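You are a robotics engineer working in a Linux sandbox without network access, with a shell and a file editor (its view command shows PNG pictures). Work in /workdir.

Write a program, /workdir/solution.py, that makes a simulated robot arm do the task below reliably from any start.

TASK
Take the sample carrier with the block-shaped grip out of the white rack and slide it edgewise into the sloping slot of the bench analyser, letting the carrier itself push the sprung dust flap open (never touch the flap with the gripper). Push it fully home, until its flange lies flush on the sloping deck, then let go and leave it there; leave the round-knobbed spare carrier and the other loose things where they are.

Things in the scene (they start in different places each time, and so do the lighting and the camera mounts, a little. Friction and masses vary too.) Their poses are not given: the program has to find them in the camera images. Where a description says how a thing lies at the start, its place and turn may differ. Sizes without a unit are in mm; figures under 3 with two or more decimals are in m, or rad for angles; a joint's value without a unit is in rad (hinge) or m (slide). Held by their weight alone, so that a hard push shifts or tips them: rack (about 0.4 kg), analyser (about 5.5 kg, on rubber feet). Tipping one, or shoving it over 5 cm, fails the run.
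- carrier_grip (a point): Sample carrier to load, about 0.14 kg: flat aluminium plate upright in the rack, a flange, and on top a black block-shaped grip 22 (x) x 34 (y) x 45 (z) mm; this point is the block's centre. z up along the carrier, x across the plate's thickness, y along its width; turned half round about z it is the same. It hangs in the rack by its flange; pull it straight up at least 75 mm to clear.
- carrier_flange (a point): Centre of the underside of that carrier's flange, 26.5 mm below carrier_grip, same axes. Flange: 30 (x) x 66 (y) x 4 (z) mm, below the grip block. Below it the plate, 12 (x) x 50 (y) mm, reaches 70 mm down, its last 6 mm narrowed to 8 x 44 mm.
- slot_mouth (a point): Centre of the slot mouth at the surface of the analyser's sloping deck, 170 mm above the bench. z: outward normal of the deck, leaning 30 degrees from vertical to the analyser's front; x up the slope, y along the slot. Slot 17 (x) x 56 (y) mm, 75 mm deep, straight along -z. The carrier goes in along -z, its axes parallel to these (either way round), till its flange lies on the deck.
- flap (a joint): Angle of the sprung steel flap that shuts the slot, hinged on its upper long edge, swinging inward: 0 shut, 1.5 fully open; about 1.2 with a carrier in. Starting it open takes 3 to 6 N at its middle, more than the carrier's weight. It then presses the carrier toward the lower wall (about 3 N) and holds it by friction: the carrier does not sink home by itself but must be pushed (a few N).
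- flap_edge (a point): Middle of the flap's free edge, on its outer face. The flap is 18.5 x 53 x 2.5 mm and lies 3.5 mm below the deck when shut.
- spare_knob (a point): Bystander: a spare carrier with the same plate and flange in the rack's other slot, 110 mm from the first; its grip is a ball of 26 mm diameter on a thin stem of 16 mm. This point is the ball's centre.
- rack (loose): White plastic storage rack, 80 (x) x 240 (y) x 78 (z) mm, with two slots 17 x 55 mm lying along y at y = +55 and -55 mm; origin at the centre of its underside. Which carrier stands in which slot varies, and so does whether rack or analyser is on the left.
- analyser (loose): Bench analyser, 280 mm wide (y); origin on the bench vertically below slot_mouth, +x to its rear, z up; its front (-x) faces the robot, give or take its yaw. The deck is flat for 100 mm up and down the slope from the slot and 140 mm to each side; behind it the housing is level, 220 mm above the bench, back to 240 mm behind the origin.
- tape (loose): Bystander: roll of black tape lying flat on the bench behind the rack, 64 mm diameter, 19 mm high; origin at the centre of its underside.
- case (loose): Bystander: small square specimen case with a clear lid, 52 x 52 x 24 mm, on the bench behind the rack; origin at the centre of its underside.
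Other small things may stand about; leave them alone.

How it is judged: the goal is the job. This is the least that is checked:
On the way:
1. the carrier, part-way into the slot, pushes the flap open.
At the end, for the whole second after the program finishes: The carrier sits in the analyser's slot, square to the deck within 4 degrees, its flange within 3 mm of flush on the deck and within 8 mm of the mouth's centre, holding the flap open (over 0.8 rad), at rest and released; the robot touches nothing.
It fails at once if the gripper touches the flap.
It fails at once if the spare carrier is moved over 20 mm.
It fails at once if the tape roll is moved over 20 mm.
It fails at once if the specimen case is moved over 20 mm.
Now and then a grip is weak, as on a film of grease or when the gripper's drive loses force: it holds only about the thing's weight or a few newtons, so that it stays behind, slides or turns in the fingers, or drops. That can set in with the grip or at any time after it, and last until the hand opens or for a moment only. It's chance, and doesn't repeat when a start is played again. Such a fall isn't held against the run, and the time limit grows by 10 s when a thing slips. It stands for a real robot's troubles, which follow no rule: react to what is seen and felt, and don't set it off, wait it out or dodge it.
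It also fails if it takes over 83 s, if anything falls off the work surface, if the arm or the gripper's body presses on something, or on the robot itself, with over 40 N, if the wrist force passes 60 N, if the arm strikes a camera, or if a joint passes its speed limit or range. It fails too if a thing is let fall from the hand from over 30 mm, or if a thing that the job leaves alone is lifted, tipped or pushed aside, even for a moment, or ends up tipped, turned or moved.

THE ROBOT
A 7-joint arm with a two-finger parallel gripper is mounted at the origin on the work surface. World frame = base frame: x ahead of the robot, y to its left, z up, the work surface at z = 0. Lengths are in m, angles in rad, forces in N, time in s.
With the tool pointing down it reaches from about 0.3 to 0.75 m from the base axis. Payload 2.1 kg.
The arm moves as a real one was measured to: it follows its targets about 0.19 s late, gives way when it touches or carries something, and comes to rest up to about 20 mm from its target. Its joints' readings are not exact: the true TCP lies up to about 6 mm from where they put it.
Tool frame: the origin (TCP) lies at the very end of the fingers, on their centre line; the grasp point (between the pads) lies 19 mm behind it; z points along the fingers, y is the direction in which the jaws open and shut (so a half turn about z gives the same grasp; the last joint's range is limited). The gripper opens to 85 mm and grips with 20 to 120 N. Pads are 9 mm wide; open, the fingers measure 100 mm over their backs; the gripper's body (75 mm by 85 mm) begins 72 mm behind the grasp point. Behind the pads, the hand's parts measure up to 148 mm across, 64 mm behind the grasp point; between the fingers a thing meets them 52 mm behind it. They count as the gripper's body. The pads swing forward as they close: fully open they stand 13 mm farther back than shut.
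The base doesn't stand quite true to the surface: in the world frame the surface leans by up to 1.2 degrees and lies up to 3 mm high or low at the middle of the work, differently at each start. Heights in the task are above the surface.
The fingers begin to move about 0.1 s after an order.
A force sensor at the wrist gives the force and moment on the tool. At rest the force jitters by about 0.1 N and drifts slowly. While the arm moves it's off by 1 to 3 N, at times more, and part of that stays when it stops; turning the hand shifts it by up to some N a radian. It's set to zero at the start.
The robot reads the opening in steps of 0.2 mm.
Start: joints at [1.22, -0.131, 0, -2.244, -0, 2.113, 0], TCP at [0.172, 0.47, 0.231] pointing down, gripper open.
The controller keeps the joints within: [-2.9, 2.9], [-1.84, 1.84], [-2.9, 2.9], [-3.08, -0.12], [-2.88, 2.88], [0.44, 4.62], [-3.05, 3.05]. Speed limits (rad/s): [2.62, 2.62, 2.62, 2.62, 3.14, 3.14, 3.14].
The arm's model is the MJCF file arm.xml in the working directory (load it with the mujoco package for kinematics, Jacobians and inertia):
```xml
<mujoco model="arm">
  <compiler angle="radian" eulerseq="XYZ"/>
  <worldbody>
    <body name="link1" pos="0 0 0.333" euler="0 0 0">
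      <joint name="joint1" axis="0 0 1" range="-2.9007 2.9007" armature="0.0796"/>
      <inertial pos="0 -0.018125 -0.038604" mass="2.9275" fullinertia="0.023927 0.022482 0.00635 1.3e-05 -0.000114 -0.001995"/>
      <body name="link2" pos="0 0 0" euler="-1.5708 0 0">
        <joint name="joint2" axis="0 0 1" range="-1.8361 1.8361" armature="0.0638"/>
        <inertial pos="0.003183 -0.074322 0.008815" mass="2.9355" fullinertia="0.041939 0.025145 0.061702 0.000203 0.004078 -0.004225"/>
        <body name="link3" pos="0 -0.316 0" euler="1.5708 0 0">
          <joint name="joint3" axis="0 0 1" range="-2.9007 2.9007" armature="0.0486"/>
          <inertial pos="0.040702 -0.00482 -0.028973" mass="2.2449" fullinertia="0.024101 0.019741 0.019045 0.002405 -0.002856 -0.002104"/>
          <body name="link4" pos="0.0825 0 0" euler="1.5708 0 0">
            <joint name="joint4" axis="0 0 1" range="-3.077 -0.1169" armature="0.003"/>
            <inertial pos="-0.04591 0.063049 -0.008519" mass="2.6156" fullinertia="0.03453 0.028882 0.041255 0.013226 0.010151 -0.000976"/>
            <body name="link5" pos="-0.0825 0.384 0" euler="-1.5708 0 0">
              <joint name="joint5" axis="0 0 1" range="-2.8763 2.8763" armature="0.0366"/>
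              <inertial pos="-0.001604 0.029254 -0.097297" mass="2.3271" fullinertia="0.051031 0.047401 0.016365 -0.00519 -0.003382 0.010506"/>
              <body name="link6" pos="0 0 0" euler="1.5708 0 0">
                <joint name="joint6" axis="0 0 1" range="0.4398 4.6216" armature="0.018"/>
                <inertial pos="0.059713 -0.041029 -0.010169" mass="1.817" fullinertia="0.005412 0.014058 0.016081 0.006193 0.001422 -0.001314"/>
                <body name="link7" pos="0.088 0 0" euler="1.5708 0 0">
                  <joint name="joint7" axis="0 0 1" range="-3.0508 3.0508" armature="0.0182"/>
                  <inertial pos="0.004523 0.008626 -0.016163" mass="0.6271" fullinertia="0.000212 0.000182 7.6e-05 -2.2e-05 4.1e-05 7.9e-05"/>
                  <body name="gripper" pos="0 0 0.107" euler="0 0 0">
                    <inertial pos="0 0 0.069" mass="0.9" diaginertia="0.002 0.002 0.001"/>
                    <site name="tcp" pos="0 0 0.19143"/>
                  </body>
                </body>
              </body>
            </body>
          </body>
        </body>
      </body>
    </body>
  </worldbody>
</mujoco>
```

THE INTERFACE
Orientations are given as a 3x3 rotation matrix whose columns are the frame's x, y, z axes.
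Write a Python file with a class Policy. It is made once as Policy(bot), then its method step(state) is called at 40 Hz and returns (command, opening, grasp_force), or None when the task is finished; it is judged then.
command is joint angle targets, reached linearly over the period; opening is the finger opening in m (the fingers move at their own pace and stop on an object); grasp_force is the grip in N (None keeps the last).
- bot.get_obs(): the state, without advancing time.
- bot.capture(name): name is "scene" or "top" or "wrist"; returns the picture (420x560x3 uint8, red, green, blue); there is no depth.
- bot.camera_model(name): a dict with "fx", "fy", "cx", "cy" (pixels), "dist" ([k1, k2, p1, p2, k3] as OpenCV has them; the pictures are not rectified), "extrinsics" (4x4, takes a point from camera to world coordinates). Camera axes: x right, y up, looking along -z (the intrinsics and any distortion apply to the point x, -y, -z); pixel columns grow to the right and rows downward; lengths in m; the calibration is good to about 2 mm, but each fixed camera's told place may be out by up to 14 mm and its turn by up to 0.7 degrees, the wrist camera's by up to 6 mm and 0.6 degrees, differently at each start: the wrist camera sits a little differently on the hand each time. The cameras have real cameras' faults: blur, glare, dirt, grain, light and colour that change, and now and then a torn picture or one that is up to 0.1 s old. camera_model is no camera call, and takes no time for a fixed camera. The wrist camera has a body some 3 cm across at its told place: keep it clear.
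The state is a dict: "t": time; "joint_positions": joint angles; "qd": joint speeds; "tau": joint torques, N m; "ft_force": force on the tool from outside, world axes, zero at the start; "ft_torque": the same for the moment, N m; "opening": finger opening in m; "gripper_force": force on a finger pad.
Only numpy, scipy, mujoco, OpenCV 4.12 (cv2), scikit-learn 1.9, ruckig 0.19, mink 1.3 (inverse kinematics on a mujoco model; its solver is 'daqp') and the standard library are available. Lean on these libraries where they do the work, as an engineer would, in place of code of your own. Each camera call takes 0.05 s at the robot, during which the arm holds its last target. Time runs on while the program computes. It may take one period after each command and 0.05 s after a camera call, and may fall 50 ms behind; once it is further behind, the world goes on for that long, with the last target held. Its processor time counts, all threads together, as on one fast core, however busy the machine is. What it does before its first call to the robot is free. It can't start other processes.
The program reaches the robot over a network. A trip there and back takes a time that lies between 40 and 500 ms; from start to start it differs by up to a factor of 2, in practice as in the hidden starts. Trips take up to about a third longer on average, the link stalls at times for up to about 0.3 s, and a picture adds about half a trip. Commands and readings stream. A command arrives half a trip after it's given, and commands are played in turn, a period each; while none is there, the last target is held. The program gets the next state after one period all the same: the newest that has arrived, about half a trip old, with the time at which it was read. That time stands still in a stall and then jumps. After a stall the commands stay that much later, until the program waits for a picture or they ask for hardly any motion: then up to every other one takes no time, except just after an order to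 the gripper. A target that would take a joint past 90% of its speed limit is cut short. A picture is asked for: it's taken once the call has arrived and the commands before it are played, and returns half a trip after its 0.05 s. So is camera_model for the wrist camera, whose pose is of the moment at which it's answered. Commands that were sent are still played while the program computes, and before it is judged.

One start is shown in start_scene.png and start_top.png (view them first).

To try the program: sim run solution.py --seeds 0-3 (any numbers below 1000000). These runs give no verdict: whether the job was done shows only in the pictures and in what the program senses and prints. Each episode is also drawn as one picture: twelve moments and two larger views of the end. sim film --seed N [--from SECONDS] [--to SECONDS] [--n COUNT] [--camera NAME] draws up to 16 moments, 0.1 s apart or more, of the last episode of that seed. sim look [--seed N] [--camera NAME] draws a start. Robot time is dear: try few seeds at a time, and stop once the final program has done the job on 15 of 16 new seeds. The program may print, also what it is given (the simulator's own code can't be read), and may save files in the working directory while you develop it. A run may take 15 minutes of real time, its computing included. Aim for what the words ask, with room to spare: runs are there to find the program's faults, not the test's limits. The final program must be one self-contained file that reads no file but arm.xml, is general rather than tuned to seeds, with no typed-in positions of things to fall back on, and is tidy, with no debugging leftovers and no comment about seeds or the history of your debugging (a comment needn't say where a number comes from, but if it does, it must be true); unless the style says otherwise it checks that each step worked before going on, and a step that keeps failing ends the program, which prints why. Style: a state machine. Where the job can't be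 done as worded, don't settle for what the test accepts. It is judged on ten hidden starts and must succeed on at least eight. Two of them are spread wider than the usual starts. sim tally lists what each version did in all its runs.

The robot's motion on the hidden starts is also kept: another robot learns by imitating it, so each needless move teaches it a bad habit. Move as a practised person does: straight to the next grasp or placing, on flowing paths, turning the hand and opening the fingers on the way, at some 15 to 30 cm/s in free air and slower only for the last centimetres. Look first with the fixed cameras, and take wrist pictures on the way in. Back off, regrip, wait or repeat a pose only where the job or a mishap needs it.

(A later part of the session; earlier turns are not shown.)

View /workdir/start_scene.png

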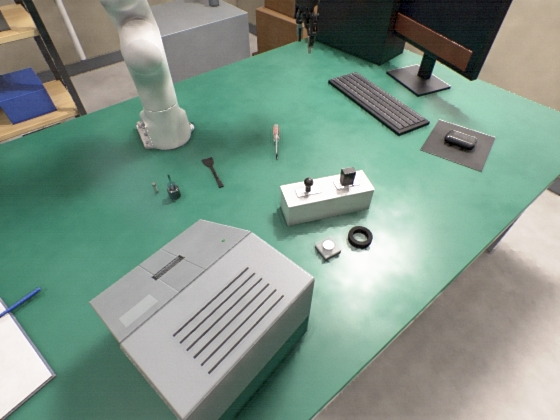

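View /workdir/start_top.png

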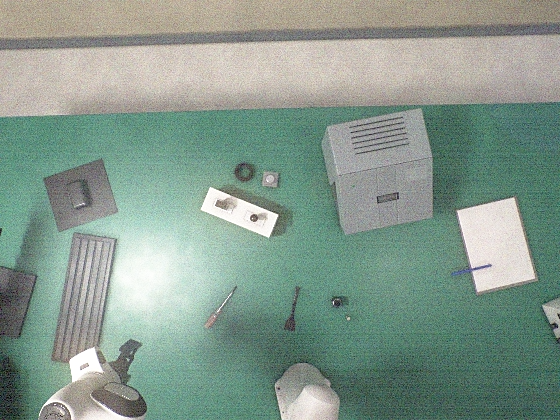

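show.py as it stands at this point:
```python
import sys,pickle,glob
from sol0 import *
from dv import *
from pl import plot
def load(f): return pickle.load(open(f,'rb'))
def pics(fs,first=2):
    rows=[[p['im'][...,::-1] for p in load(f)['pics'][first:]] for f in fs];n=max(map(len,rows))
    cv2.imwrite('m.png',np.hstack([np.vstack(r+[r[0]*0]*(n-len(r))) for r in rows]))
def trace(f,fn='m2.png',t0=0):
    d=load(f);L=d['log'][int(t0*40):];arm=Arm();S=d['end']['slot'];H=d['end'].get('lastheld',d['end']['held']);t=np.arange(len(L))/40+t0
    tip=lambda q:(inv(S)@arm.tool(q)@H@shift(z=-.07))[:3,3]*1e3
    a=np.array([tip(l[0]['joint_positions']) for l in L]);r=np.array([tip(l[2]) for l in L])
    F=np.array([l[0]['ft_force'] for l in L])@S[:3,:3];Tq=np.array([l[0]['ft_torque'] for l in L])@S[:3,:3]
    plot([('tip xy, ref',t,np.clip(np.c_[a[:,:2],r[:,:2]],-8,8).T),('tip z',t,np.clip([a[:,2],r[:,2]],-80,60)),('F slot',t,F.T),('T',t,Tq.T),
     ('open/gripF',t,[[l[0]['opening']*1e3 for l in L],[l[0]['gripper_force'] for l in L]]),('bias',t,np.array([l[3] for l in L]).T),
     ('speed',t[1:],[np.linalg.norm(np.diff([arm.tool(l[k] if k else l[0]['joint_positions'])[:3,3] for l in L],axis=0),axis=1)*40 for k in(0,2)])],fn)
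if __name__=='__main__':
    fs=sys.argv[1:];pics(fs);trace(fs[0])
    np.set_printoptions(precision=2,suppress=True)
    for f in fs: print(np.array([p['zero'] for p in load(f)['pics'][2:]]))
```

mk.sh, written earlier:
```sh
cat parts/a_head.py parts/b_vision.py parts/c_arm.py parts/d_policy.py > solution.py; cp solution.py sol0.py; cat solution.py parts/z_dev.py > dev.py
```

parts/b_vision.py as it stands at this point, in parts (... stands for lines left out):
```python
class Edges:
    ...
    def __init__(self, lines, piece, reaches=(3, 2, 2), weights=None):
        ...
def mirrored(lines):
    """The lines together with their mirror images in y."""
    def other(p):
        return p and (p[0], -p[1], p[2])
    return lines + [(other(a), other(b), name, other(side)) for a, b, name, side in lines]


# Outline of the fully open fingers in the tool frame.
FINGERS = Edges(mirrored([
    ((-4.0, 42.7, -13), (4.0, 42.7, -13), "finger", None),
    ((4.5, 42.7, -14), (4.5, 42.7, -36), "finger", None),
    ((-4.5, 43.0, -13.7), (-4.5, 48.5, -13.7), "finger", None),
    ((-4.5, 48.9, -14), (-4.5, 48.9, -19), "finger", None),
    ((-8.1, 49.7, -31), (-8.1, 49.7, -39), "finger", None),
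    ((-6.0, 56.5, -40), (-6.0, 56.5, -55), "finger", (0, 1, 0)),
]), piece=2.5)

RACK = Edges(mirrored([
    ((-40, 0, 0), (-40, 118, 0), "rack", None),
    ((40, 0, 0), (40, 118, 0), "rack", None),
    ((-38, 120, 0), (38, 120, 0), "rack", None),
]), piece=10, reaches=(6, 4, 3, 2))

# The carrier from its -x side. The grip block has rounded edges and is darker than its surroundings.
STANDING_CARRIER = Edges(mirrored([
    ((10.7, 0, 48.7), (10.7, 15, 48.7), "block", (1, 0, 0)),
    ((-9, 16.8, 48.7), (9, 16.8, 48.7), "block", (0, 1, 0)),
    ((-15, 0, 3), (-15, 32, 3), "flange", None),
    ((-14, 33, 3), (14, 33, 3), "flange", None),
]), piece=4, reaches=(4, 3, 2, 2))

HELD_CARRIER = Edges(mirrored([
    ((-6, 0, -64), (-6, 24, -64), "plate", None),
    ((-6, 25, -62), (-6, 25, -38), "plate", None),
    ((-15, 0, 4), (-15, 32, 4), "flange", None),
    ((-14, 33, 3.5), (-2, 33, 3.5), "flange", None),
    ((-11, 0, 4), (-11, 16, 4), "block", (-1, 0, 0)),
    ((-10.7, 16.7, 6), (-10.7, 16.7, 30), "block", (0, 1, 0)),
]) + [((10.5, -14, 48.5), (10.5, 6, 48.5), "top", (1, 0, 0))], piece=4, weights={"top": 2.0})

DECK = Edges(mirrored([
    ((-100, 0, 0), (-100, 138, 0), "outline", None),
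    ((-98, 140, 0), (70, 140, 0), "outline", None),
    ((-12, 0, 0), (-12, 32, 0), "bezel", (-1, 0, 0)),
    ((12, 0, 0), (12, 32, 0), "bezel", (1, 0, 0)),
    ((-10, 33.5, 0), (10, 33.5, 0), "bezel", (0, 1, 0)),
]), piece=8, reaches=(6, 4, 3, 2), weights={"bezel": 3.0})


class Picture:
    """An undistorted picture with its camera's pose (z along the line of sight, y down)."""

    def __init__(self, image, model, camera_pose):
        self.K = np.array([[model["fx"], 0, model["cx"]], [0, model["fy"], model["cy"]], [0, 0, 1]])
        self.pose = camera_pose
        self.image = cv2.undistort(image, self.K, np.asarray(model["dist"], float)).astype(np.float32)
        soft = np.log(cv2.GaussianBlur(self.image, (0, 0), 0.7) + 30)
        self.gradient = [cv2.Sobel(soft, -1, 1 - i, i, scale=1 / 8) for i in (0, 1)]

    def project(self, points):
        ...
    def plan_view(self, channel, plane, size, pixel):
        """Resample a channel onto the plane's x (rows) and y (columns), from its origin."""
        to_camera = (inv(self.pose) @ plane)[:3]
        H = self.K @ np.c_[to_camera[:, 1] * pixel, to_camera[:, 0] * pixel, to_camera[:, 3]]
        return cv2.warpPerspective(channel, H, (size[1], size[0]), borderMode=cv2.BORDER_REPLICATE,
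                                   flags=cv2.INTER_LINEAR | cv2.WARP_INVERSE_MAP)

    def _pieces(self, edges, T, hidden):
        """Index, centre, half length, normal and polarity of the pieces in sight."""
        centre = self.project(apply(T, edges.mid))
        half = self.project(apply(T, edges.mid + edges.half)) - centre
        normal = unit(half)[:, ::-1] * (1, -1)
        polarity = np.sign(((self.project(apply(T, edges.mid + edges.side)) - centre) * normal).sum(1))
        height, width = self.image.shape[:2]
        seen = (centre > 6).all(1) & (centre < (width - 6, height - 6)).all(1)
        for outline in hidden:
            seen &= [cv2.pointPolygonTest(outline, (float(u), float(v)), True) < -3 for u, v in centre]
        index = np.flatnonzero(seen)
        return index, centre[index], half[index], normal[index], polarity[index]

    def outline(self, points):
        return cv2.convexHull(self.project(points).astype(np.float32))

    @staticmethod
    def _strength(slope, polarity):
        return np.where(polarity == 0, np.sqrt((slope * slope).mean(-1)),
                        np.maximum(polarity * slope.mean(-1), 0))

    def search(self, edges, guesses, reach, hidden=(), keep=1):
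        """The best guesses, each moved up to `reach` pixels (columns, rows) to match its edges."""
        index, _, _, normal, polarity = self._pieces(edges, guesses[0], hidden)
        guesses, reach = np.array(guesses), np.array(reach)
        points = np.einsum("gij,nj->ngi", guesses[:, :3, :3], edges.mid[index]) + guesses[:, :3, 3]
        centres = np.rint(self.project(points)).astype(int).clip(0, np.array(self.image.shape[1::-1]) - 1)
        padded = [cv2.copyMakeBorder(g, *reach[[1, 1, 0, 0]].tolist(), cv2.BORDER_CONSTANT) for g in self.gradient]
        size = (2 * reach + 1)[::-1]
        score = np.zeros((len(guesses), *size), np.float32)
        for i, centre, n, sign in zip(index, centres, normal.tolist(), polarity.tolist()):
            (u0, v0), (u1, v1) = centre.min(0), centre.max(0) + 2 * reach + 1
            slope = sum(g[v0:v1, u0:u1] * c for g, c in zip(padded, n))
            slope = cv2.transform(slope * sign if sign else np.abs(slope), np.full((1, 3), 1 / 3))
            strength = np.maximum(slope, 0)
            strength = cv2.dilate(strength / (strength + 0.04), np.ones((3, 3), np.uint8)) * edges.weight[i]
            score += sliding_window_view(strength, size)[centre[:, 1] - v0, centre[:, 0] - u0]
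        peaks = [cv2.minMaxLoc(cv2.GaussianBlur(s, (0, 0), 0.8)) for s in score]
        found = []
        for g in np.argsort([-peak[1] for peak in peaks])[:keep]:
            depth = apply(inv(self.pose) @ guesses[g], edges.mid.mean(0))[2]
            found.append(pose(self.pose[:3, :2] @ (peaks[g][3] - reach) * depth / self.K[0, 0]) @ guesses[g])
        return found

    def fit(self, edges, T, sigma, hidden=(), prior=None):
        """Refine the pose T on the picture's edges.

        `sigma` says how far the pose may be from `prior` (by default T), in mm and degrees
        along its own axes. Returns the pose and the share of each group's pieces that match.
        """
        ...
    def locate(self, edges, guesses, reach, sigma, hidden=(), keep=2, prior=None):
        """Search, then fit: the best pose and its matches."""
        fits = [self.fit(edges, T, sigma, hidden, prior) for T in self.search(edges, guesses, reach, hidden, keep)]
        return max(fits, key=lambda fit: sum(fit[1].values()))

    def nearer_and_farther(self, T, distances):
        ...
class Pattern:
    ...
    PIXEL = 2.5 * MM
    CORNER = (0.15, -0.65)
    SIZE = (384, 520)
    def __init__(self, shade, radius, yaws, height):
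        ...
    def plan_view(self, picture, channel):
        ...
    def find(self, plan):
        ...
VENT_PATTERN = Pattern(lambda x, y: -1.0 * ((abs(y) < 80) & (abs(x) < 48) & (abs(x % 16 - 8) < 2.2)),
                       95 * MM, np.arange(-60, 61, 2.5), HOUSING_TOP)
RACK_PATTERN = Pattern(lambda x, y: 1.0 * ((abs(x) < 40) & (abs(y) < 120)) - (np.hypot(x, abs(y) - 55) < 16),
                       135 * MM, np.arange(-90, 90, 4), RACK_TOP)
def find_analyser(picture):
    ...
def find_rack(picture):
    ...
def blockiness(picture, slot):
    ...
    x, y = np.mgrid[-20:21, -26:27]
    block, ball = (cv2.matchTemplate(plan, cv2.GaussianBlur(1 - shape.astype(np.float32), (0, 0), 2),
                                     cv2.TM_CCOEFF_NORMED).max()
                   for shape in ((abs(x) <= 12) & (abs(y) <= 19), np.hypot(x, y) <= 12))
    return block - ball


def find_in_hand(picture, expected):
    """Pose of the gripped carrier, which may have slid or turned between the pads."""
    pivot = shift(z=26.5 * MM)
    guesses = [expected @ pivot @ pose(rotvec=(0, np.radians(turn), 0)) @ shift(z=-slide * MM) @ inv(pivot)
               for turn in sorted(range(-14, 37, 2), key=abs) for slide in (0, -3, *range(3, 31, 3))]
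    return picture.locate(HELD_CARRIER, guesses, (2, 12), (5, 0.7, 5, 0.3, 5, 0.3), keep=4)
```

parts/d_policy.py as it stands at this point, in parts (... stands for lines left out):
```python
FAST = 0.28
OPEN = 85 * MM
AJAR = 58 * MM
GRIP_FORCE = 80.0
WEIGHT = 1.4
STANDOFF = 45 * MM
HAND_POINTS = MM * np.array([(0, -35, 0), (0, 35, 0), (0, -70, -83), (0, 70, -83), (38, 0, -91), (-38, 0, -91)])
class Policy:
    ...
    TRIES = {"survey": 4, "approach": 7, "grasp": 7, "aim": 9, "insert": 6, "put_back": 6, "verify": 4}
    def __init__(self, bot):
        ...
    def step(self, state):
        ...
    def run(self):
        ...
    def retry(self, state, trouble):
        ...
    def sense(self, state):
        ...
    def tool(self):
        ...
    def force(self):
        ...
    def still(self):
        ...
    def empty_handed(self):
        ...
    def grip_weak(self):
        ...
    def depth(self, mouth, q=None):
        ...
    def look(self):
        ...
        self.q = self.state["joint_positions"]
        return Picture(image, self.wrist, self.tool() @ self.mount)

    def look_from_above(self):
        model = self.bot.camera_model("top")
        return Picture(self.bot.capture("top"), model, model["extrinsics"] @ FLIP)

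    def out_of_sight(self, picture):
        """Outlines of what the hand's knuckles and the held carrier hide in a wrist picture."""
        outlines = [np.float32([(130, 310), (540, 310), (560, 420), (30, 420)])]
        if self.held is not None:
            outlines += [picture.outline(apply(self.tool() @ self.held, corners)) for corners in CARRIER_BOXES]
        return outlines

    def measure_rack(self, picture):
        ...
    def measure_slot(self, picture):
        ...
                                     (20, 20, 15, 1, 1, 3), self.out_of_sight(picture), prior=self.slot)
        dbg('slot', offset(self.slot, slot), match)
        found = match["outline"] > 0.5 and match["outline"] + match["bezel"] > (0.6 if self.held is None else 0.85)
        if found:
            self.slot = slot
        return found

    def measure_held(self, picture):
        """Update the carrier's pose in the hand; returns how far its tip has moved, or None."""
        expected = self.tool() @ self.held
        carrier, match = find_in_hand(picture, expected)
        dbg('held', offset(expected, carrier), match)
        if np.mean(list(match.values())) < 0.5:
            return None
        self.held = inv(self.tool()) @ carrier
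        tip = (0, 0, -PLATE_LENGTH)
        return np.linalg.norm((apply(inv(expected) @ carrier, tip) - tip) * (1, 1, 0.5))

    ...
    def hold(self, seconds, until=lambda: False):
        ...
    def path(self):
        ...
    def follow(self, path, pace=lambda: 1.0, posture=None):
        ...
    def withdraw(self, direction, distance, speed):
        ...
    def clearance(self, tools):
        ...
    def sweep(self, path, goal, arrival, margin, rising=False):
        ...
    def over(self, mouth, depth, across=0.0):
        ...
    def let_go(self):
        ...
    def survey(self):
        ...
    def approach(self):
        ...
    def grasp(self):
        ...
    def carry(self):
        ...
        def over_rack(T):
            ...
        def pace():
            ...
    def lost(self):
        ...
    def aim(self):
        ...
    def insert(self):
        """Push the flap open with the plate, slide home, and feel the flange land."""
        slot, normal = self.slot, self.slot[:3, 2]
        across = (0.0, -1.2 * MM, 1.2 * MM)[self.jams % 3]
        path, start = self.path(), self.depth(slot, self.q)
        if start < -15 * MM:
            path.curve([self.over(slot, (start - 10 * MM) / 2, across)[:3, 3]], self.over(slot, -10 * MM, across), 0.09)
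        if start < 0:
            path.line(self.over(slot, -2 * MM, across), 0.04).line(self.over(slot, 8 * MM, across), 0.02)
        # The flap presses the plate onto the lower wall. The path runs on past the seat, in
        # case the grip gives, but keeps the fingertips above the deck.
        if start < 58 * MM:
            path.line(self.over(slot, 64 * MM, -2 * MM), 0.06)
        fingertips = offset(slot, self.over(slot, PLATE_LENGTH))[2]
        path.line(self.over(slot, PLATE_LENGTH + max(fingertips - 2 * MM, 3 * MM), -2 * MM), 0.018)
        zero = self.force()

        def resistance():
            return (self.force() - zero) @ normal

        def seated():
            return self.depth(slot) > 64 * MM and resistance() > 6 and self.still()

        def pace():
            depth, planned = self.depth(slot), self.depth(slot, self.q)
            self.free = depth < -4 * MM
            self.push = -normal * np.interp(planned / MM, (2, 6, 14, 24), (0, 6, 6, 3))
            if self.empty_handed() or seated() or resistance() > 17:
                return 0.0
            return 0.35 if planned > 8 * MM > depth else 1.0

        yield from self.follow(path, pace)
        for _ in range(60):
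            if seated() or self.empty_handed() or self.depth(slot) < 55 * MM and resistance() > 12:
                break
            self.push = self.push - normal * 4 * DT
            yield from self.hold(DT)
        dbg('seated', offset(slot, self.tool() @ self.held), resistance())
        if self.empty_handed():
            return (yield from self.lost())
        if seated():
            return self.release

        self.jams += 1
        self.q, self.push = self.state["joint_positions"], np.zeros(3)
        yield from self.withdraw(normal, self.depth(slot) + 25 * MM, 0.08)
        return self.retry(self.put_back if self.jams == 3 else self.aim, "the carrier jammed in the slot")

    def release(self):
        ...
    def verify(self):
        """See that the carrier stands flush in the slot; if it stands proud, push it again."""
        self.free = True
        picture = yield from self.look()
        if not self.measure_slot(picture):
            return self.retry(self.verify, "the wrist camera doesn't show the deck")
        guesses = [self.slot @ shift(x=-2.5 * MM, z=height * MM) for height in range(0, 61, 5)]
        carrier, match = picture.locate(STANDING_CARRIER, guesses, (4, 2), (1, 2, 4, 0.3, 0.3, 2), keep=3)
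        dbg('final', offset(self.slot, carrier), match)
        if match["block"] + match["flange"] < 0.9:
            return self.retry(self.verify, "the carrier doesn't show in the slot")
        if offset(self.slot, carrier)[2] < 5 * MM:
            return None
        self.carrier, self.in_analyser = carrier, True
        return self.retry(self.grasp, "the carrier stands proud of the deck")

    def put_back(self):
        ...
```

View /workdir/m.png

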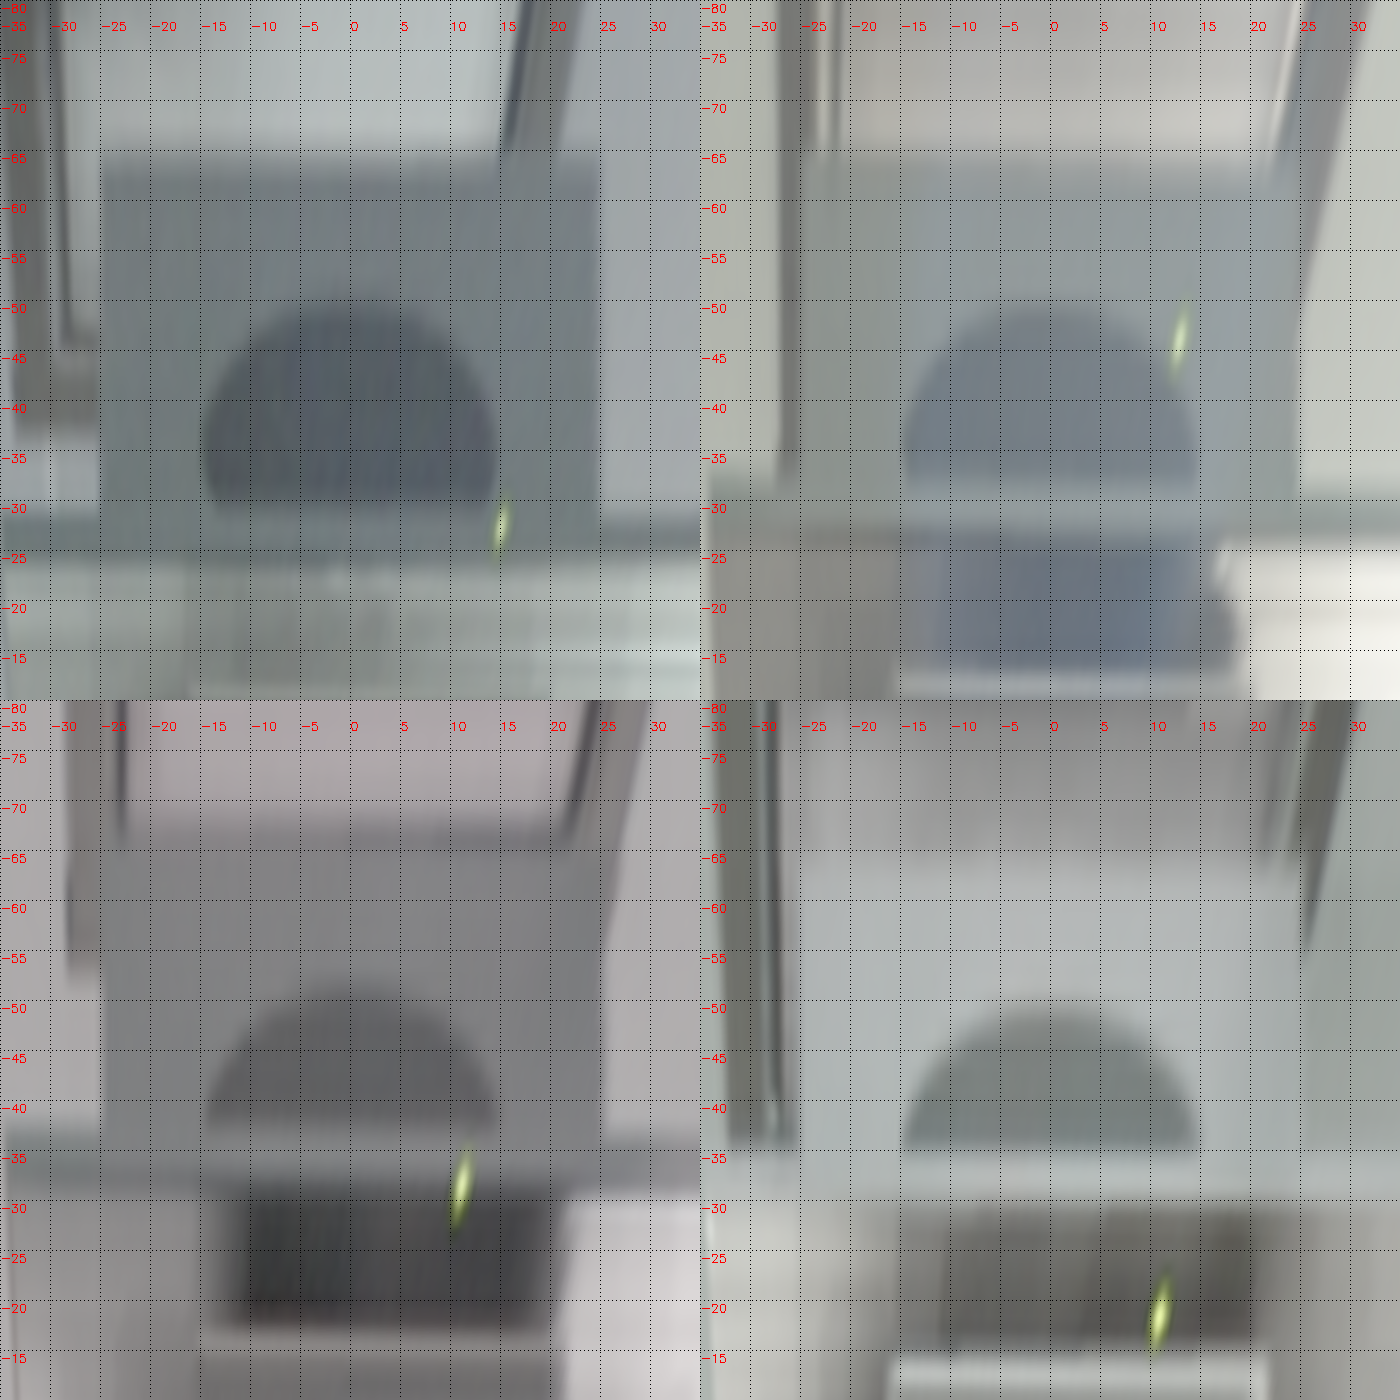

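```bash
cd /workdir; python - <<'E'
s=open('parts/b_vision.py').read()
def rep(a,b):
    global s
    assert a in s,a
    s=s.replace(a,b)
rep('''    ((-6, 25, -62), (-6, 25, -38), "plate", None),
''','''    ((-6, 25, -62), (-6, 25, -38), "plate", None),
    *disc_rim(0, 5),
''')
rep('''# Outline of the fully''','''def disc_rim(first, last):
    """Chords of 15 degrees along the dark disc on the plate, counted from its lowest point."""
    def radial(step):
        return np.array([0, np.sin(step * np.pi / 12), -np.cos(step * np.pi / 12)])
    return [(tuple((-6, 0, -35) + 15 * radial(i)), tuple((-6, 0, -35) + 15 * radial(i + 1)), "disc",
             tuple(radial(i + 0.5))) for i in range(first, last)]


# Outline of the fully''')
rep('weights={"top": 2.0})','weights={"top": 2.0, "disc": 2.0})')
rep('''((-40, 0, 0), (-40, 118, 0), "rack", None),
    ((40, 0, 0), (40, 118, 0), "rack", None),
    ((-38, 120, 0), (38, 120, 0), "rack", None),''','''((-40, 0, 0), (-40, 118, 0), "sides", None),
    ((40, 0, 0), (40, 118, 0), "sides", None),
    ((-38, 120, 0), (38, 120, 0), "ends", None),''')
rep("piece=10, reaches=(6, 4, 3, 2))",'piece=10, reaches=(6, 4, 3, 2), weights={"ends": 2.0})')
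rep('(-100, 138, 0), "outline"','(-100, 138, 0), "front"');rep('(70, 140, 0), "outline"','(70, 140, 0), "sides"')
rep('weights={"bezel": 3.0}','weights={"bezel": 1.5}')
rep("def _pieces(self, edges, T, hidden):","def _pieces(self, edges, T):")
rep('''        for outline in hidden:
            seen &= [cv2.pointPolygonTest(outline, (float(u), float(v)), True) < -3 for u, v in centre]
''','''        seen[seen] = self.hidden[tuple(np.rint(centre[seen]).astype(int).T[::-1])] == 0
''')
rep('''    def outline(self, points):
        return cv2.convexHull(self.project(points).astype(np.float32))
''','''    def hide(self, pixels):
        """Ignore from now on what lies within the hull of these pixels."""
        hull = cv2.convexHull(np.rint(pixels).astype(np.int32))
        cv2.fillConvexPoly(self.hidden, hull, 1)
        cv2.polylines(self.hidden, [hull], True, 1, 5)
        for gradient in self.gradient:
            gradient[self.hidden > 0] = 0
''')
rep("for i in (0, 1)]\n","for i in (0, 1)]\n        self.hidden = np.zeros(image.shape[:2], np.uint8)\n")
s=s.replace(", hidden=()","").replace(", hidden)",")").replace("sigma, hidden, prior","sigma, prior").replace("reach, hidden, keep","reach, keep")
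rep("strength / (strength + 0.04), np.ones((3, 3), np.uint8))","strength / (strength + 0.025), slack)")
rep("        size = (2 * reach","        slack = np.ones((edges.reaches[0] // 2 * 2 + 1,) * 2, np.uint8)\n        size = (2 * reach")
rep("cv2.GaussianBlur(s, (0, 0), 0.8)","cv2.GaussianBlur(s, (0, 0), 0.3 * len(slack))")
rep('''        for g in np.argsort([-peak[1] for peak in peaks])[:keep]:''','''        for g in np.argsort([-peak[1] for peak in peaks])[:keep]:''')
a=s.index('def find_in_hand')
s=s[:a]+'''def find_in_hand(picture, expected):
    """Pose of the gripped carrier, which may have slid down or turned between the pads, and its match."""
    pivot = shift(z=26.5 * MM)
    guesses = [expected @ pivot @ pose(rotvec=(0, np.radians(turn), 0)) @ shift(z=-slide * MM) @ inv(pivot)
               for turn in sorted(range(-6, 35, 2), key=abs) for slide in (0, -3, *range(3, 31, 3))]
    sigma = (3, 0.7, 3, 0.3, 3, 0.3)
    fits = [picture.fit(HELD_CARRIER, T, sigma)
            for T in (picture.search(HELD_CARRIER, [expected], (1, 3)) + picture.search(HELD_CARRIER, guesses, (2, 10), 4))]
    scores = [np.mean([*match.values(), match["disc"]]) for _, match in fits]
    # Another pose must match clearly better to be believed over the expected one.
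    best = np.argmax(scores + 0.08 * (np.arange(len(fits)) == 0))
    return fits[best][0], scores[best]

'''
open('parts/b_vision.py','w').write(s)
s=open('parts/d_policy.py').read()
a=s.index('    def out_of_sight');b=s.index('    def measure_held')
s=s[:a]+'''    def hide_hand(self, picture):
        """Leave out what the hand's knuckles and the held carrier cover in a wrist picture."""
        picture.hide([(130, 310), (540, 310), (560, 420), (30, 420)])
        if self.held is not None:
            for corners in CARRIER_BOXES:
                picture.hide(picture.project(apply(self.tool() @ self.held, corners)))

    def measure_rack(self, picture):
        self.hide_hand(picture)
        guesses = picture.nearer_and_farther(self.rack, sorted(range(-24, 25, 6), key=abs))
        rack, match = picture.locate(RACK, guesses, (60, 60), (20, 20, 15, 1, 1, 4), 3, self.rack)
        dbg('rack', offset(self.rack, rack), match)
        found = match["sides"] > 0.55 and match["ends"] > 0.6
        if found:
            self.rack = rack
        return found

    def measure_slot(self, picture):
        self.hide_hand(picture)
        guesses = picture.nearer_and_farther(self.slot, sorted(range(-20, 21, 5), key=abs))
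        slot, match = picture.locate(DECK, guesses, (45, 45), (20, 20, 15, 1, 1, 3), 3, self.slot)
        dbg('slot', offset(self.slot, slot), match)
        found = match["front"] > 0.5 and (match["sides"] > 0.65 or match["sides"] > 0.3 and match["bezel"] > 0.8)
        if found:
            self.slot = slot
        return found

'''+s[b:]
rep('''        if np.mean(list(match.values())) < 0.5:''','''        if match < 0.55:''')
rep('''        guesses = [self.slot @ shift(x=-2.5 * MM, z=height * MM) for height in range(0, 61, 5)]''','''        guesses = [self.slot @ shift(x=-2.5 * MM, z=height * MM) for height in range(0, 61, 5)]''')
rep('''        fingertips = offset(slot, self.over(slot, PLATE_LENGTH))[2]
        path.line(self.over(slot, PLATE_LENGTH + max(fingertips - 2 * MM, 3 * MM), -2 * MM), 0.018)''','''        beyond = max(offset(slot, self.over(slot, PLATE_LENGTH))[2] - 2 * MM, 3 * MM)
        path.line(self.over(slot, PLATE_LENGTH, -2 * MM), 0.025)
        path.line(self.over(slot, PLATE_LENGTH + beyond, -2 * MM), 0.005)''')
rep("if start < 58 * MM:\n            path.line(self.over(slot, 64 * MM","if start < 58 * MM:\n            path.line(self.over(slot, 62 * MM")
open('parts/d_policy.py','w').write(s)
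E
sh mk.sh; cat > t8.py <<'E'
from show import *
import sol0,time
U=np.r_[[1e3]*3,[57.3]*3];np.set_printoptions(precision=2,suppress=True,linewidth=160,legacy='1.25')
def dbg(n,*a):
    f=lambda x: x*U if isinstance(x,np.ndarray) and x.shape==(6,) else {k:round(float(v),2) for k,v in sorted(x.items())} if isinstance(x,dict) else round(float(x),2)
    print(n,*[f(x) for x in a],end=' ')
sol0.dbg=dbg
pol=Policy(None)
for f in sys.argv[1:]:
    d=load(f);print(f);first=None
    for p in d['pics'][3:]:
        if p['held'] is None or p['st']['opening']<.02: continue
        first=first or p
        pol.state=p['st'];pol.held=first['held'];pol.slot=first['slot']
        if np.linalg.norm(pol.tool()[:3,3]-pol.slot[:3,3])>.17:continue
        pic=Picture(p['im'],p['model'],p['pose']);t=time.time();pol.measure_held(pic);pol.measure_slot(pic);print(round(time.time()-t,2))
E
python t8.py data/r_*
```

```text
data/r_1799219899550675822.pkl
held [ 0.42 -0.26 -0.6   0.04 -0.2  -0.09] 0.91 slot [ 8.2   6.04  6.04  0.89 -0.15  0.21] {'bezel': 0.9, 'front': 0.94, 'sides': 0.98} 0.12
held [ 0.54 -0.18 -1.01  0.04 -0.11 -0.08] 0.9 slot [ 7.46  5.32  5.85  1.33 -0.11  0.23] {'bezel': 1.0, 'front': 1.0, 'sides': 0.88} 0.11
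held [ 0.19 -0.45 -0.13 -0.01 -0.5  -0.05] 0.69 slot [ 4.31 -0.52 -7.95 -0.34  0.04  0.54] {'bezel': 1.0, 'front': 1.0, 'sides': 0.79} 0.1
held [ -6.7   -1.26 -28.43   0.02   5.27  -0.01] 0.45 slot [ 7.49  6.7   6.47  0.09 -0.17  0.32] {'bezel': 0.09, 'front': 0.97, 'sides': 0.88} 0.11
data/r_1799219899630487267.pkl
held [-1.92  0.22 -2.08 -0.05  2.48 -0.01] 0.96 slot [-0.96 -3.4   0.35 -0.35  0.14  0.43] {'bezel': 1.0, 'front': 0.91, 'sides': 0.98} 0.11
held [-2.01  0.2  -2.04 -0.16  2.72  0.01] 0.95 slot [-0.17 -3.09  1.19  0.01  0.77  0.38] {'bezel': 1.0, 'front': 0.91, 'sides': 1.0} 0.1
held [-1.78  0.23 -1.47  0.02  0.7   0.  ] 0.64 slot [-0.52 -6.71 -5.72  0.07  0.77  0.51] {'bezel': 1.0, 'front': 1.0, 'sides': 1.0} 0.09
held [ -6.35   1.   -28.43  -0.03   9.61   0.03] 0.38 slot [-0.52 -3.26  1.15 -0.03  0.72  0.37] {'bezel': 0.58, 'front': 0.91, 'sides': 1.0} 0.11
data/r_1799220292924012085.pkl
held [-0.21 -0.58 -0.65 -0.17  0.71 -0.01] 0.87 slot [ 8.9   2.25 -0.15  0.13 -0.02  0.61] {'bezel': 1.0, 'front': 1.0, 'sides': 1.0} 0.11
held [ 0.07 -0.41 -1.15 -0.07  0.82  0.01] 0.79 slot [ 8.28  2.06 -1.42  0.07  0.1   0.72] {'bezel': 0.0, 'front': 0.74, 'sides': 1.0} 0.1
held [-0.22 -0.51 -0.63 -0.05  0.79 -0.01] 0.85 slot [ 8.88  1.61 -0.56  0.25 -0.05  0.64] {'bezel': 1.0, 'front': 0.76, 'sides': 1.0} 0.09
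held [ 0.02 -0.42 -1.11 -0.11  0.92  0.04] 0.84 slot [ 9.19  1.85 -0.5   0.14 -0.01  0.68] {'bezel': 1.0, 'front': 0.97, 'sides': 1.0} 0.1
held [-0.2  -0.5  -0.83 -0.1   0.88 -0.03] 0.81 slot [ 9.41  1.81 -0.36  0.17  0.02  0.63] {'bezel': 1.0, 'front': 1.0, 'sides': 1.0} 0.12
held [ 0.04 -0.42 -1.19 -0.1   1.04  0.08] 0.88 slot [ 9.93  1.56 -0.58  0.21  0.02  0.64] {'bezel': 1.0, 'front': 1.0, 'sides': 1.0} 0.1
held [-0.13 -0.41 -0.97 -0.07  0.94 -0.02] 0.87 slot [ 8.95  1.88 -0.35  0.2   0.07  0.61] {'bezel': 1.0, 'front': 1.0, 'sides': 1.0} 0.12
held [-0.4  -0.48 -0.44 -0.04  0.85 -0.04] 0.87 slot [ 9.13  2.04 -0.77  0.27  0.08  0.66] {'bezel': 1.0, 'front': 0.91, 'sides': 1.0} 0.11
held [-0.04 -0.42 -0.99 -0.1   0.93  0.05] 0.86 slot [ 9.64  1.11 -0.83  0.17  0.01  0.64] {'bezel': 1.0, 'front': 0.82, 'sides': 1.0} 0.12
data/r_1799220292924863285.pkl
held [-0.42  0.23 -0.29  0.    0.13 -0.04] 0.78 slot [ 0.11 -5.19 -8.29  0.61  0.45 -0.54] {'bezel': 1.0, 'front': 0.91, 'sides': 0.98} 0.12
data/r_1799220292929375225.pkl
held [-0.49  0.3  -0.71 -0.08  0.02  0.03] 0.95 slot [ 0.89  2.99 -4.47  0.11 -0.88  0.19] {'bezel': 1.0, 'front': 0.59, 'sides': 1.0} 0.1
data/r_1799220292941455754.pkl
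held [ 0.02 -0.52 -0.89  0.07  0.58  0.03] 0.81 slot [ 0.66 11.26 -0.98  0.01 -0.49  0.73] {'bezel': 1.0, 'front': 0.94, 'sides': 0.93} 0.11
held [ 0.34 -0.55 -1.57 -0.02  0.75 -0.  ] 0.86 slot [-0.38 10.89 -1.48  0.04 -0.67  0.76] {'bezel': 1.0, 'front': 0.71, 'sides': 0.82} 0.11
held [ 0.11 -0.6  -1.19 -0.04  0.7   0.02] 0.79 slot [ 0.15 10.8  -0.07 -0.09 -0.41  0.72] {'bezel': 1.0, 'front': 1.0, 'sides': 1.0} 0.11
```

```bash
cd /workdir; python - <<'E'
s=open('parts/d_policy.py').read()
a='found = match["front"] > 0.5 and (match["sides"] > 0.65 or match["sides"] > 0.3 and match["bezel"] > 0.8)'
assert a in s
s=s.replace(a,'''found = match["sides"] > 0.6 and max(match["front"], match["bezel"]) > 0.55''')
open('parts/d_policy.py','w').write(s)
E
cat > parts/z_side.py <<'E'
_P2=Policy
class Policy(_P2):
    def run(s):
        yield from super().run()
        if s.held is not None: return
        s.opening=OPEN
        goal=s.slot@pose(rotvec=(0,np.radians(50),0))@shift(x=0.02,z=0.11)@FLIP
        yield from s.follow(s.path().curve([apply(s.slot,(0.03,0,.14))],goal,.2),posture=s.arm.posture(goal))
        yield from s.look()
        s.look_from_above()
E
sh mk.sh; cat dev.py parts/z_side.py > dev2.py; sim run dev2.py --seeds 3,4,6,7 | tee last.txt; python - <<'E'
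from show import *
import re
out=[]
for f in re.findall(r'/workdir/data/\S+pkl',open('last.txt').read()):
    d=load(f);r=[]
    for p in d['pics'][-3:-1]:
        pic=Picture(p['im'],p['model'],p['pose']);u,v=pic.project(apply(d['end']['slot'],(0,0,.015))).astype(int)
        r.append(draw(pic,[],(u-80,v-55,u+80,v+55),5,.6))
    out+=r
sheet(out,2)
E
```

View /workdir/m.png

```text
seed 3: ran (21.85 s, 0.54 s of it while the program computed)
  peaks (forces smoothed over 0.04 s; joint_speed as a share of its limit): {'wrist_N': 19.86, 'joint_speed': 0.42}
  printed:
    1.0 fingers [-0.29 -1.02 -1.47 -0.16 -0.06 -0.14] {'finger': 1.0}
    1.0 rise 0.0
    4.7 rack [ 2.37  9.14 -1.91  0.09 -1.33 -0.76] {'ends': 1.0, 'sides': 1.0}
    4.7 standing [-0.02 -0.45 -0.13  0.05 -0.09  0.36] [{'block': 1.0, 'flange': 0.97}, {'block': 0.25, 'flange': 0.9}]
    6.9 grasp [ 0.98 -0.74 -1.23  0.13  0.16 -0.02] 0.032 79.281
    6.9 rise 0.04
    10.9 held [-0.74  0.23 -0.77 -0.08 -0.1  -0.08] 0.894
    10.9 slot [ 0.7   2.72 -4.69  0.1  -0.83  0.25] {'bezel': 1.0, 'front': 0.65, 'sides': 1.0}
    14.9 seated [-0.87 -0.92  0.53  0.04 -0.23 -0.01] 14.255
    17.2 slot [-0.2   0.85  0.08 -0.12 -0.27 -0.11] {'bezel': 0.3, 'front': 0.59, 'sides': 0.95}
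    17.2 final [-2.04 -3.41  1.47  0.05 -0.13  0.09] {'block': 1.0, 'flange': 0.97}
    Done: the carrier is home in the analyser.
    /workdir/data/r_1799220750272584685.pkl
seed 4: stopped at 19.07 s: the program stopped with an error, or used up its computing time (19.07 s, 0.43 s of it while the program computed)
  peaks (forces smoothed over 0.04 s; joint_speed as a share of its limit): {'wrist_N': 7.18, 'joint_speed': 0.3}
  printed:
    Traceback (most recent call last):
      File "/workdir/dev2.py", line 988, in step
        r=super().step(st)
      File "/workdir/dev2.py", line 560, in step
        motion = next(self.machine, None)
      File "/workdir/dev2.py", line 1003, in run
        yield from s.follow(s.path().curve([apply(s.slot,(0.03,0,.14))],goal,.2),posture=s.arm.posture(goal))
      File "/workdir/dev2.py", line 680, in follow
        motion = path.motion(self.arm, self.q, posture)
      File "/workdir/dev2.py", line 497, in motion
        raise Failure("a pose is out of the arm's reach")
    program.Failure: a pose is out of the arm's reach
    0.9 fingers [-1.45 -1.06  6.06 -0.07 -0.08 -0.13] {'finger': 0.98}
    0.9 rise 0.0
    6.3 rack [18.51 -7.49  7.52 -0.91 -0.38 -0.6 ] {'ends': 1.0, 'sides': 0.92}
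    6.3 standing [ 0.41  0.6   0.18  0.09  0.02 -0.29] [{'block': 1.0, 'flange': 0.93}, {'block': 0.06, 'flange': 0.9}]
    8.2 grasp [ 1.    0.98 -1.34 -0.09  0.18  0.  ] 0.032 79.399
    8.2 rise 0.04
    12.7 held [ 0.13 -0.48 -1.22  0.08  0.62  0.01] 0.815
    12.7 slot [ 0.53 11.13 -1.11 -0.02 -0.48  0.73] {'bezel': 1.0, 'front': 0.94, 'sides': 0.93}
    16.9 seated [-4.14 -0.98 -0.36 -0.19  0.23 -0.05] 6.802
    18.9 slot [-1.22  0.12  0.49  0.04  0.06  0.07] {'bezel': 0.1, 'front': 0.94, 'sides': 0.98}
    18.9 final [-2.12 -0.63 -0.22  0.   -0.03  0.19] {'block': 1.0, 'flange': 0.97}
    Done: the carrier is home in the analyser.
seed 6: ran (22.37 s, 0.53 s of it while the program computed)
  peaks (forces smoothed over 0.04 s; joint_speed as a share of its limit): {'wrist_N': 10.03, 'joint_speed': 0.46}
  printed:
    0.9 fingers [ 0.44 -2.87 -2.16  0.03 -0.02 -0.03] {'finger': 0.9}
    0.9 rise 0.0
    6.0 rack [ 5.44  2.98  4.89 -0.39 -0.02 -0.52] {'ends': 1.0, 'sides': 0.9}
    6.0 standing [ 1.19  0.81  0.23  0.03 -0.09  0.21] [{'block': 1.0, 'flange': 0.87}, {'block': 0.25, 'flange': 0.87}]
    7.9 grasp [ 0.71  0.7  -1.5  -0.09  0.11  0.01] 0.032 79.294
    7.9 rise 0.04
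    11.7 held [-0.15 -0.54 -0.72 -0.17  0.78 -0.02] 0.835
    11.7 slot [ 8.9   2.28 -0.04  0.1  -0.05  0.61] {'bezel': 1.0, 'front': 1.0, 'sides': 1.0}
    15.7 seated [-3.65  0.1  -1.79 -0.14  0.14  0.08] 9.668
    17.8 slot [-1.16  0.92 -0.04 -0.02  0.07  0.1 ] {'bezel': 0.3, 'front': 1.0, 'sides': 1.0}
    17.8 final [-3.22 -1.34  2.31 -0.01  0.07 -0.03] {'block': 1.0, 'flange': 1.0}
    Done: the carrier is home in the analyser.
    /workdir/data/r_1799220750267895795.pkl
seed 7: ran (21.07 s, 0.54 s of it while the program computed)
  peaks (forces smoothed over 0.04 s; joint_speed as a share of its limit): {'wrist_N': 12.49, 'joint_speed': 0.45}
  printed:
    0.9 fingers [ 0.03  0.63 -0.62 -0.1   0.01 -0.15] {'finger': 1.0}
    0.9 rise 0.0
    4.4 rack [ 6.85 -3.03  8.04  0.25 -0.98 -1.97] {'ends': 1.0, 'sides': 0.96}
    4.4 standing [-0.19 -0.72 -0.18  0.01 -0.08  0.18] [{'block': 1.0, 'flange': 0.8}, {'block': 0.25, 'flange': 0.87}]
    6.4 grasp [ 1.08  0.3  -1.08  0.07  0.13  0.04] 0.032 81.867
    6.4 rise 0.04
    10.6 held [-0.93  0.2  -0.57 -0.01 -0.44 -0.03] 0.884
    10.6 slot [ -4.08  -6.25 -10.2    0.95  -0.18   0.46] {'bezel': 1.0, 'front': 0.65, 'sides': 1.0}
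    14.7 seated [-2.06 -0.09  0.88  0.15 -0.16  0.03] 9.831
    16.7 slot [-0.83  1.38  0.5  -0.75 -0.04  0.08] {'bezel': 0.35, 'front': 0.68, 'sides': 0.98}
    16.7 final [-2.29 -2.55 -0.19  0.22 -0.07 -0.42] {'block': 1.0, 'flange': 0.97}
    Done: the carrier is home in the analyser.
    /workdir/data/r_1799220750278315554.pkl
seed 3 drawn, picture: /workdir/pics/film_25_3.png
seed 4 drawn, picture: /workdir/pics/film_25_4.png
seed 6 drawn, picture: /workdir/pics/film_25_6.png
seed 7 drawn, picture: /workdir/pics/film_25_7.png
4 run
```

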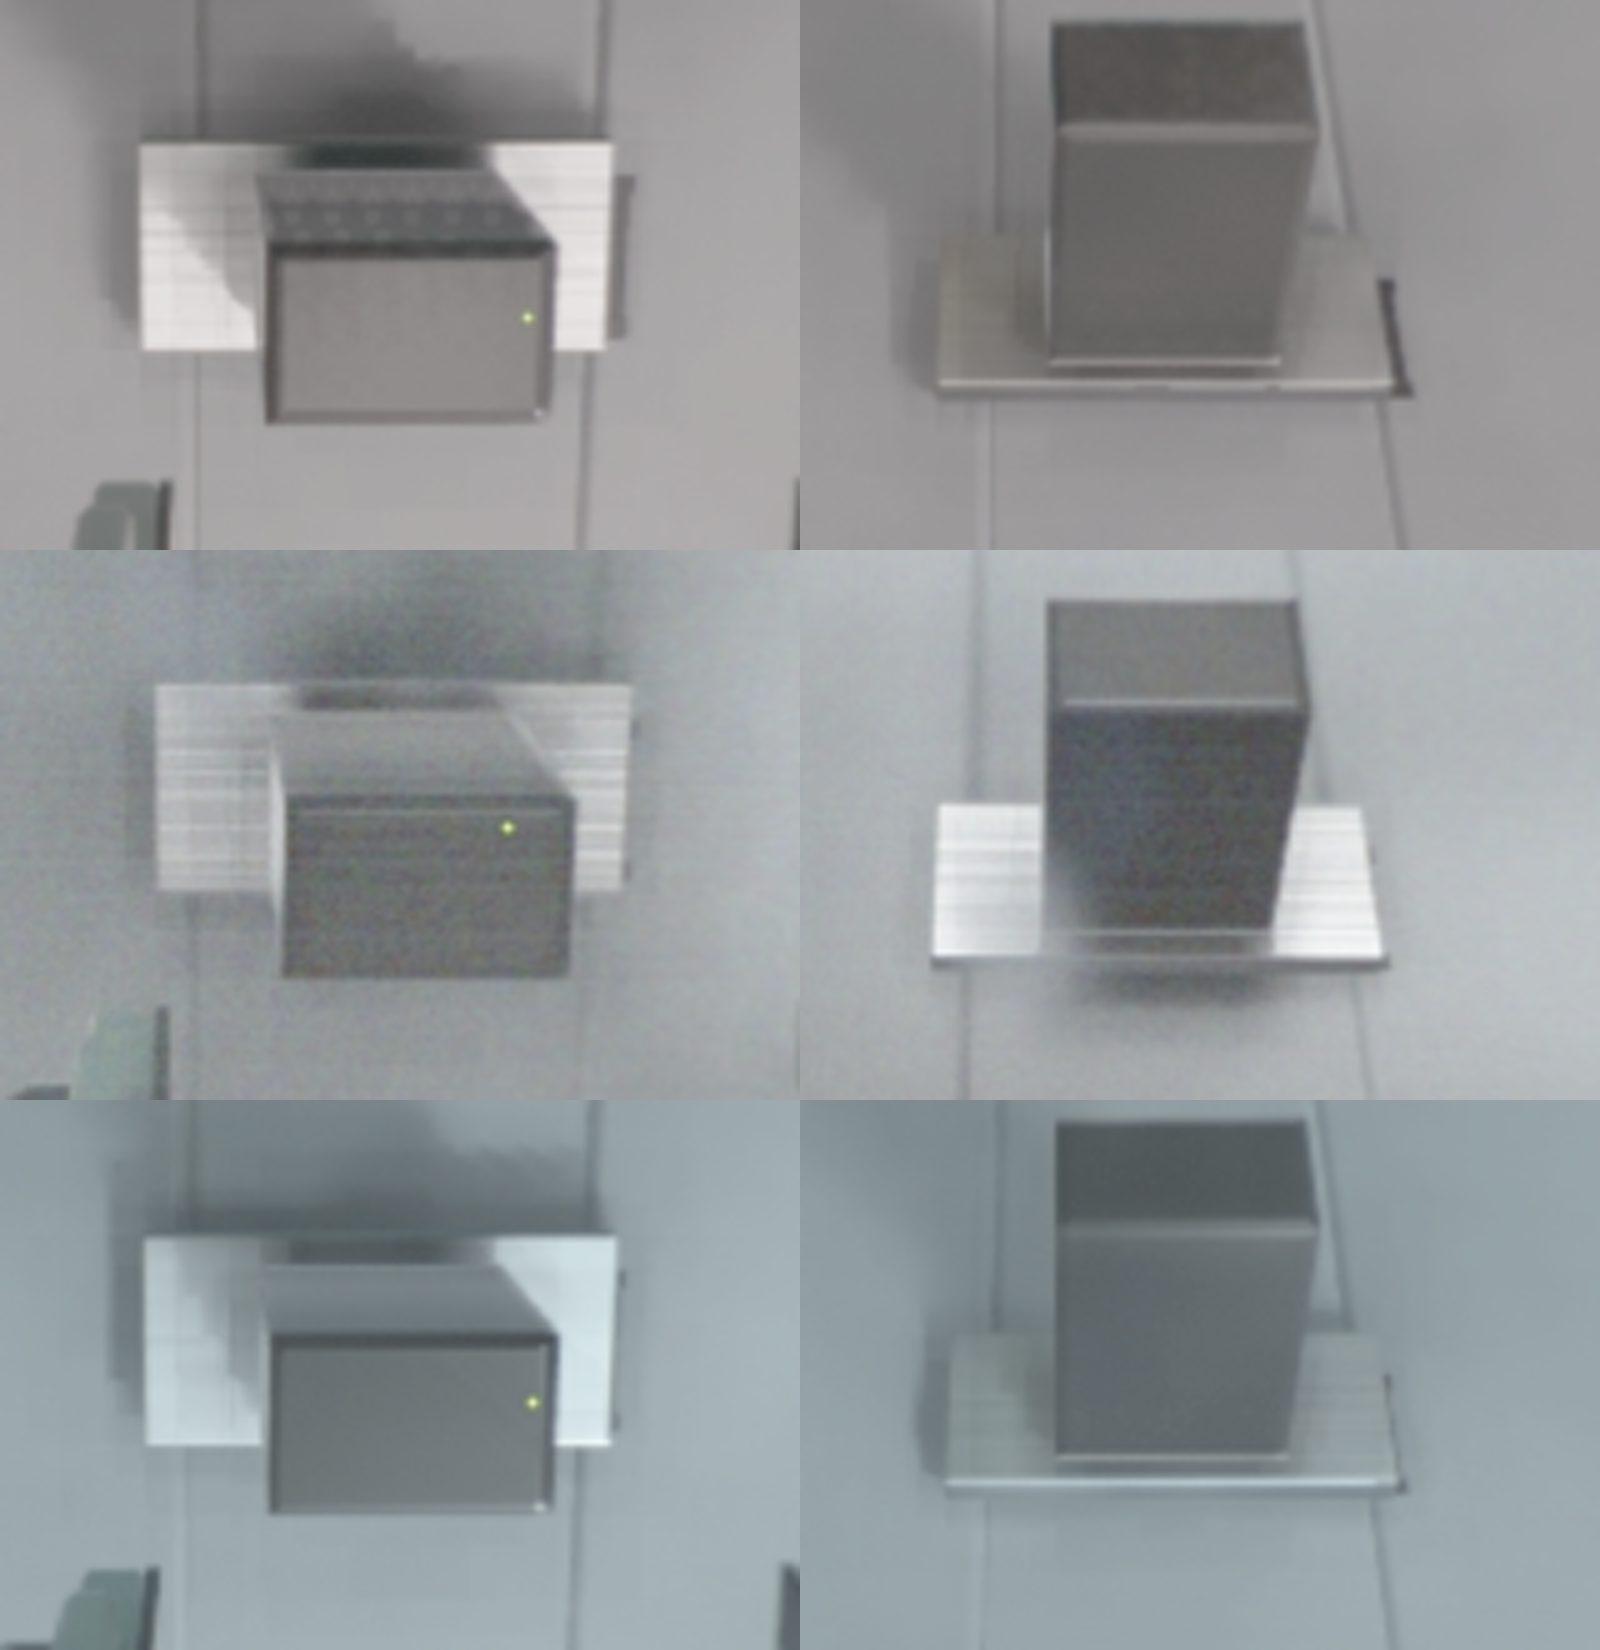

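```bash
cd /workdir; cat > t9.py <<'E'
from show import *
import sol0,time
np.set_printoptions(precision=2,suppress=True,linewidth=170,legacy='1.25')
sol0.dbg=lambda *a:None
mount=load('data/r_1799220750278315554.pkl')['end']['mount']
rng=np.random.default_rng(0);bad=0;res=[]
for k in range(150):
    p=Policy(None);p.mount=mount;arm=p.arm;p.q=np.array([1.22,-.131,0,-2.244,0,2.113,0]);sg=rng.choice([-1,1])
    while 1:
        ra=(rng.uniform(.38,.72),sg*rng.uniform(.08,.38),.078);an=(rng.uniform(.34,.66),-sg*rng.uniform(.04,.36),0)
        if abs(ra[1]-an[1])>.32 and np.hypot(*ra[:2])<.76:break
    p.rack=pose(ra,UP*rng.uniform(-.9,.9));p.slot=pose(an,UP*rng.uniform(-.45,.45))@SLOT_IN_ANALYSER;p.side=rng.choice([-.055,.055]);Q=[];T=[]
    def go(path,post=None):
        m=path.motion(arm,p.q,post);p.q=m[-1,0];Q.append(m);T.append(len(m)/40)
        return m
    try:
        st='app';g=p.rack@shift(y=p.side,z=.1)@TOOL_IN_CARRIER;go(p.sweep(p.path(),g,UP,.05),arm.posture(g))
        st='grasp';go(p.path().line(p.rack@shift(y=p.side)@TOOL_IN_CARRIER,.15));p.held=inv(TOOL_IN_CARRIER)
        st='carry';path=p.path();path.line(shift(z=.085)@path.poses[0],.16);g=p.over(p.slot,-.045);m=go(p.sweep(path,g,p.slot[:3,2],.035,True),arm.posture(g));zmax=max(arm.tool(q)[2,3] for q in m[:,0])
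        st='ins';go(p.path().line(p.over(p.slot,.076),.06))
        Q=np.vstack(Q);res.append(np.r_[T,zmax,np.minimum(Q[:,0]-arm.model.jnt_range[:,0],arm.model.jnt_range[:,1]-Q[:,0]).min(),abs(Q[:,1]).max(),abs(Q[:,2]).max(),abs(Q[:,0,2]).max(),min(np.hypot(*arm.tool(q)[:2,3]) for q in Q[:,0])])
    except Failure as e: print(st,e,np.array(ra),np.array(an),offset(np.eye(4),p.slot)[5].round(2),p.q,arm.posture(g),arm.reaches(g,arm.posture(g)))
print('Tapp Tgr Tcarry Tins zmax limit qd qdd q3 rmin');print(np.percentile(res,[0,5,50,95,100],axis=0))
E
python t9.py
```

```text
ins a pose is out of the arm's reach [ 0.6  -0.26  0.08] [0.36 0.12 0.  ] -0.09 [ 1.11 -1.29 -0.38 -2.98 -0.86  1.9   1.26] [ 1.1  -1.28 -0.37 -2.98 -0.86  1.9   1.25] True
app there is no clear way for the hand [ 0.55 -0.14  0.08] [0.43 0.22 0.  ] -0.43 [ 1.22 -0.13  0.   -2.24  0.    2.11  0.  ] [-0.15  0.18 -0.   -1.98 -0.    2.16  0.49] True
app a pose is out of the arm's reach [0.67 0.35 0.08] [ 0.36 -0.04  0.  ] -0.09 [ 1.22 -0.13  0.   -2.24  0.    2.11  0.  ] [ 0.52  1.18  0.   -0.34 -0.    1.51  0.9 ] False
app a pose is out of the arm's reach [0.69 0.31 0.08] [ 0.5  -0.31  0.  ] 0.15 [ 1.22 -0.13  0.   -2.24  0.    2.11  0.  ] [ 0.44  1.01 -0.   -0.64  0.    1.65  1.33] False
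Tapp Tgr Tcarry Tins zmax limit qd qdd q3 rmin
[[ 1.6   1.25  2.6   2.45  0.29  0.06  0.6   1.81  0.07  0.31]
 [ 2.18  1.25  2.89  2.45  0.29  0.1   0.72  2.43  0.1   0.32]
 [ 3.54  1.25  3.45  2.45  0.31  0.39  1.04  3.32  0.22  0.39]
 [ 4.34  1.25  4.    2.45  0.35  0.65  1.42  6.26  0.62  0.5 ]
 [ 4.47  1.25  4.47  2.58  0.4   0.79  1.42 20.42  1.16  0.5 ]]
```

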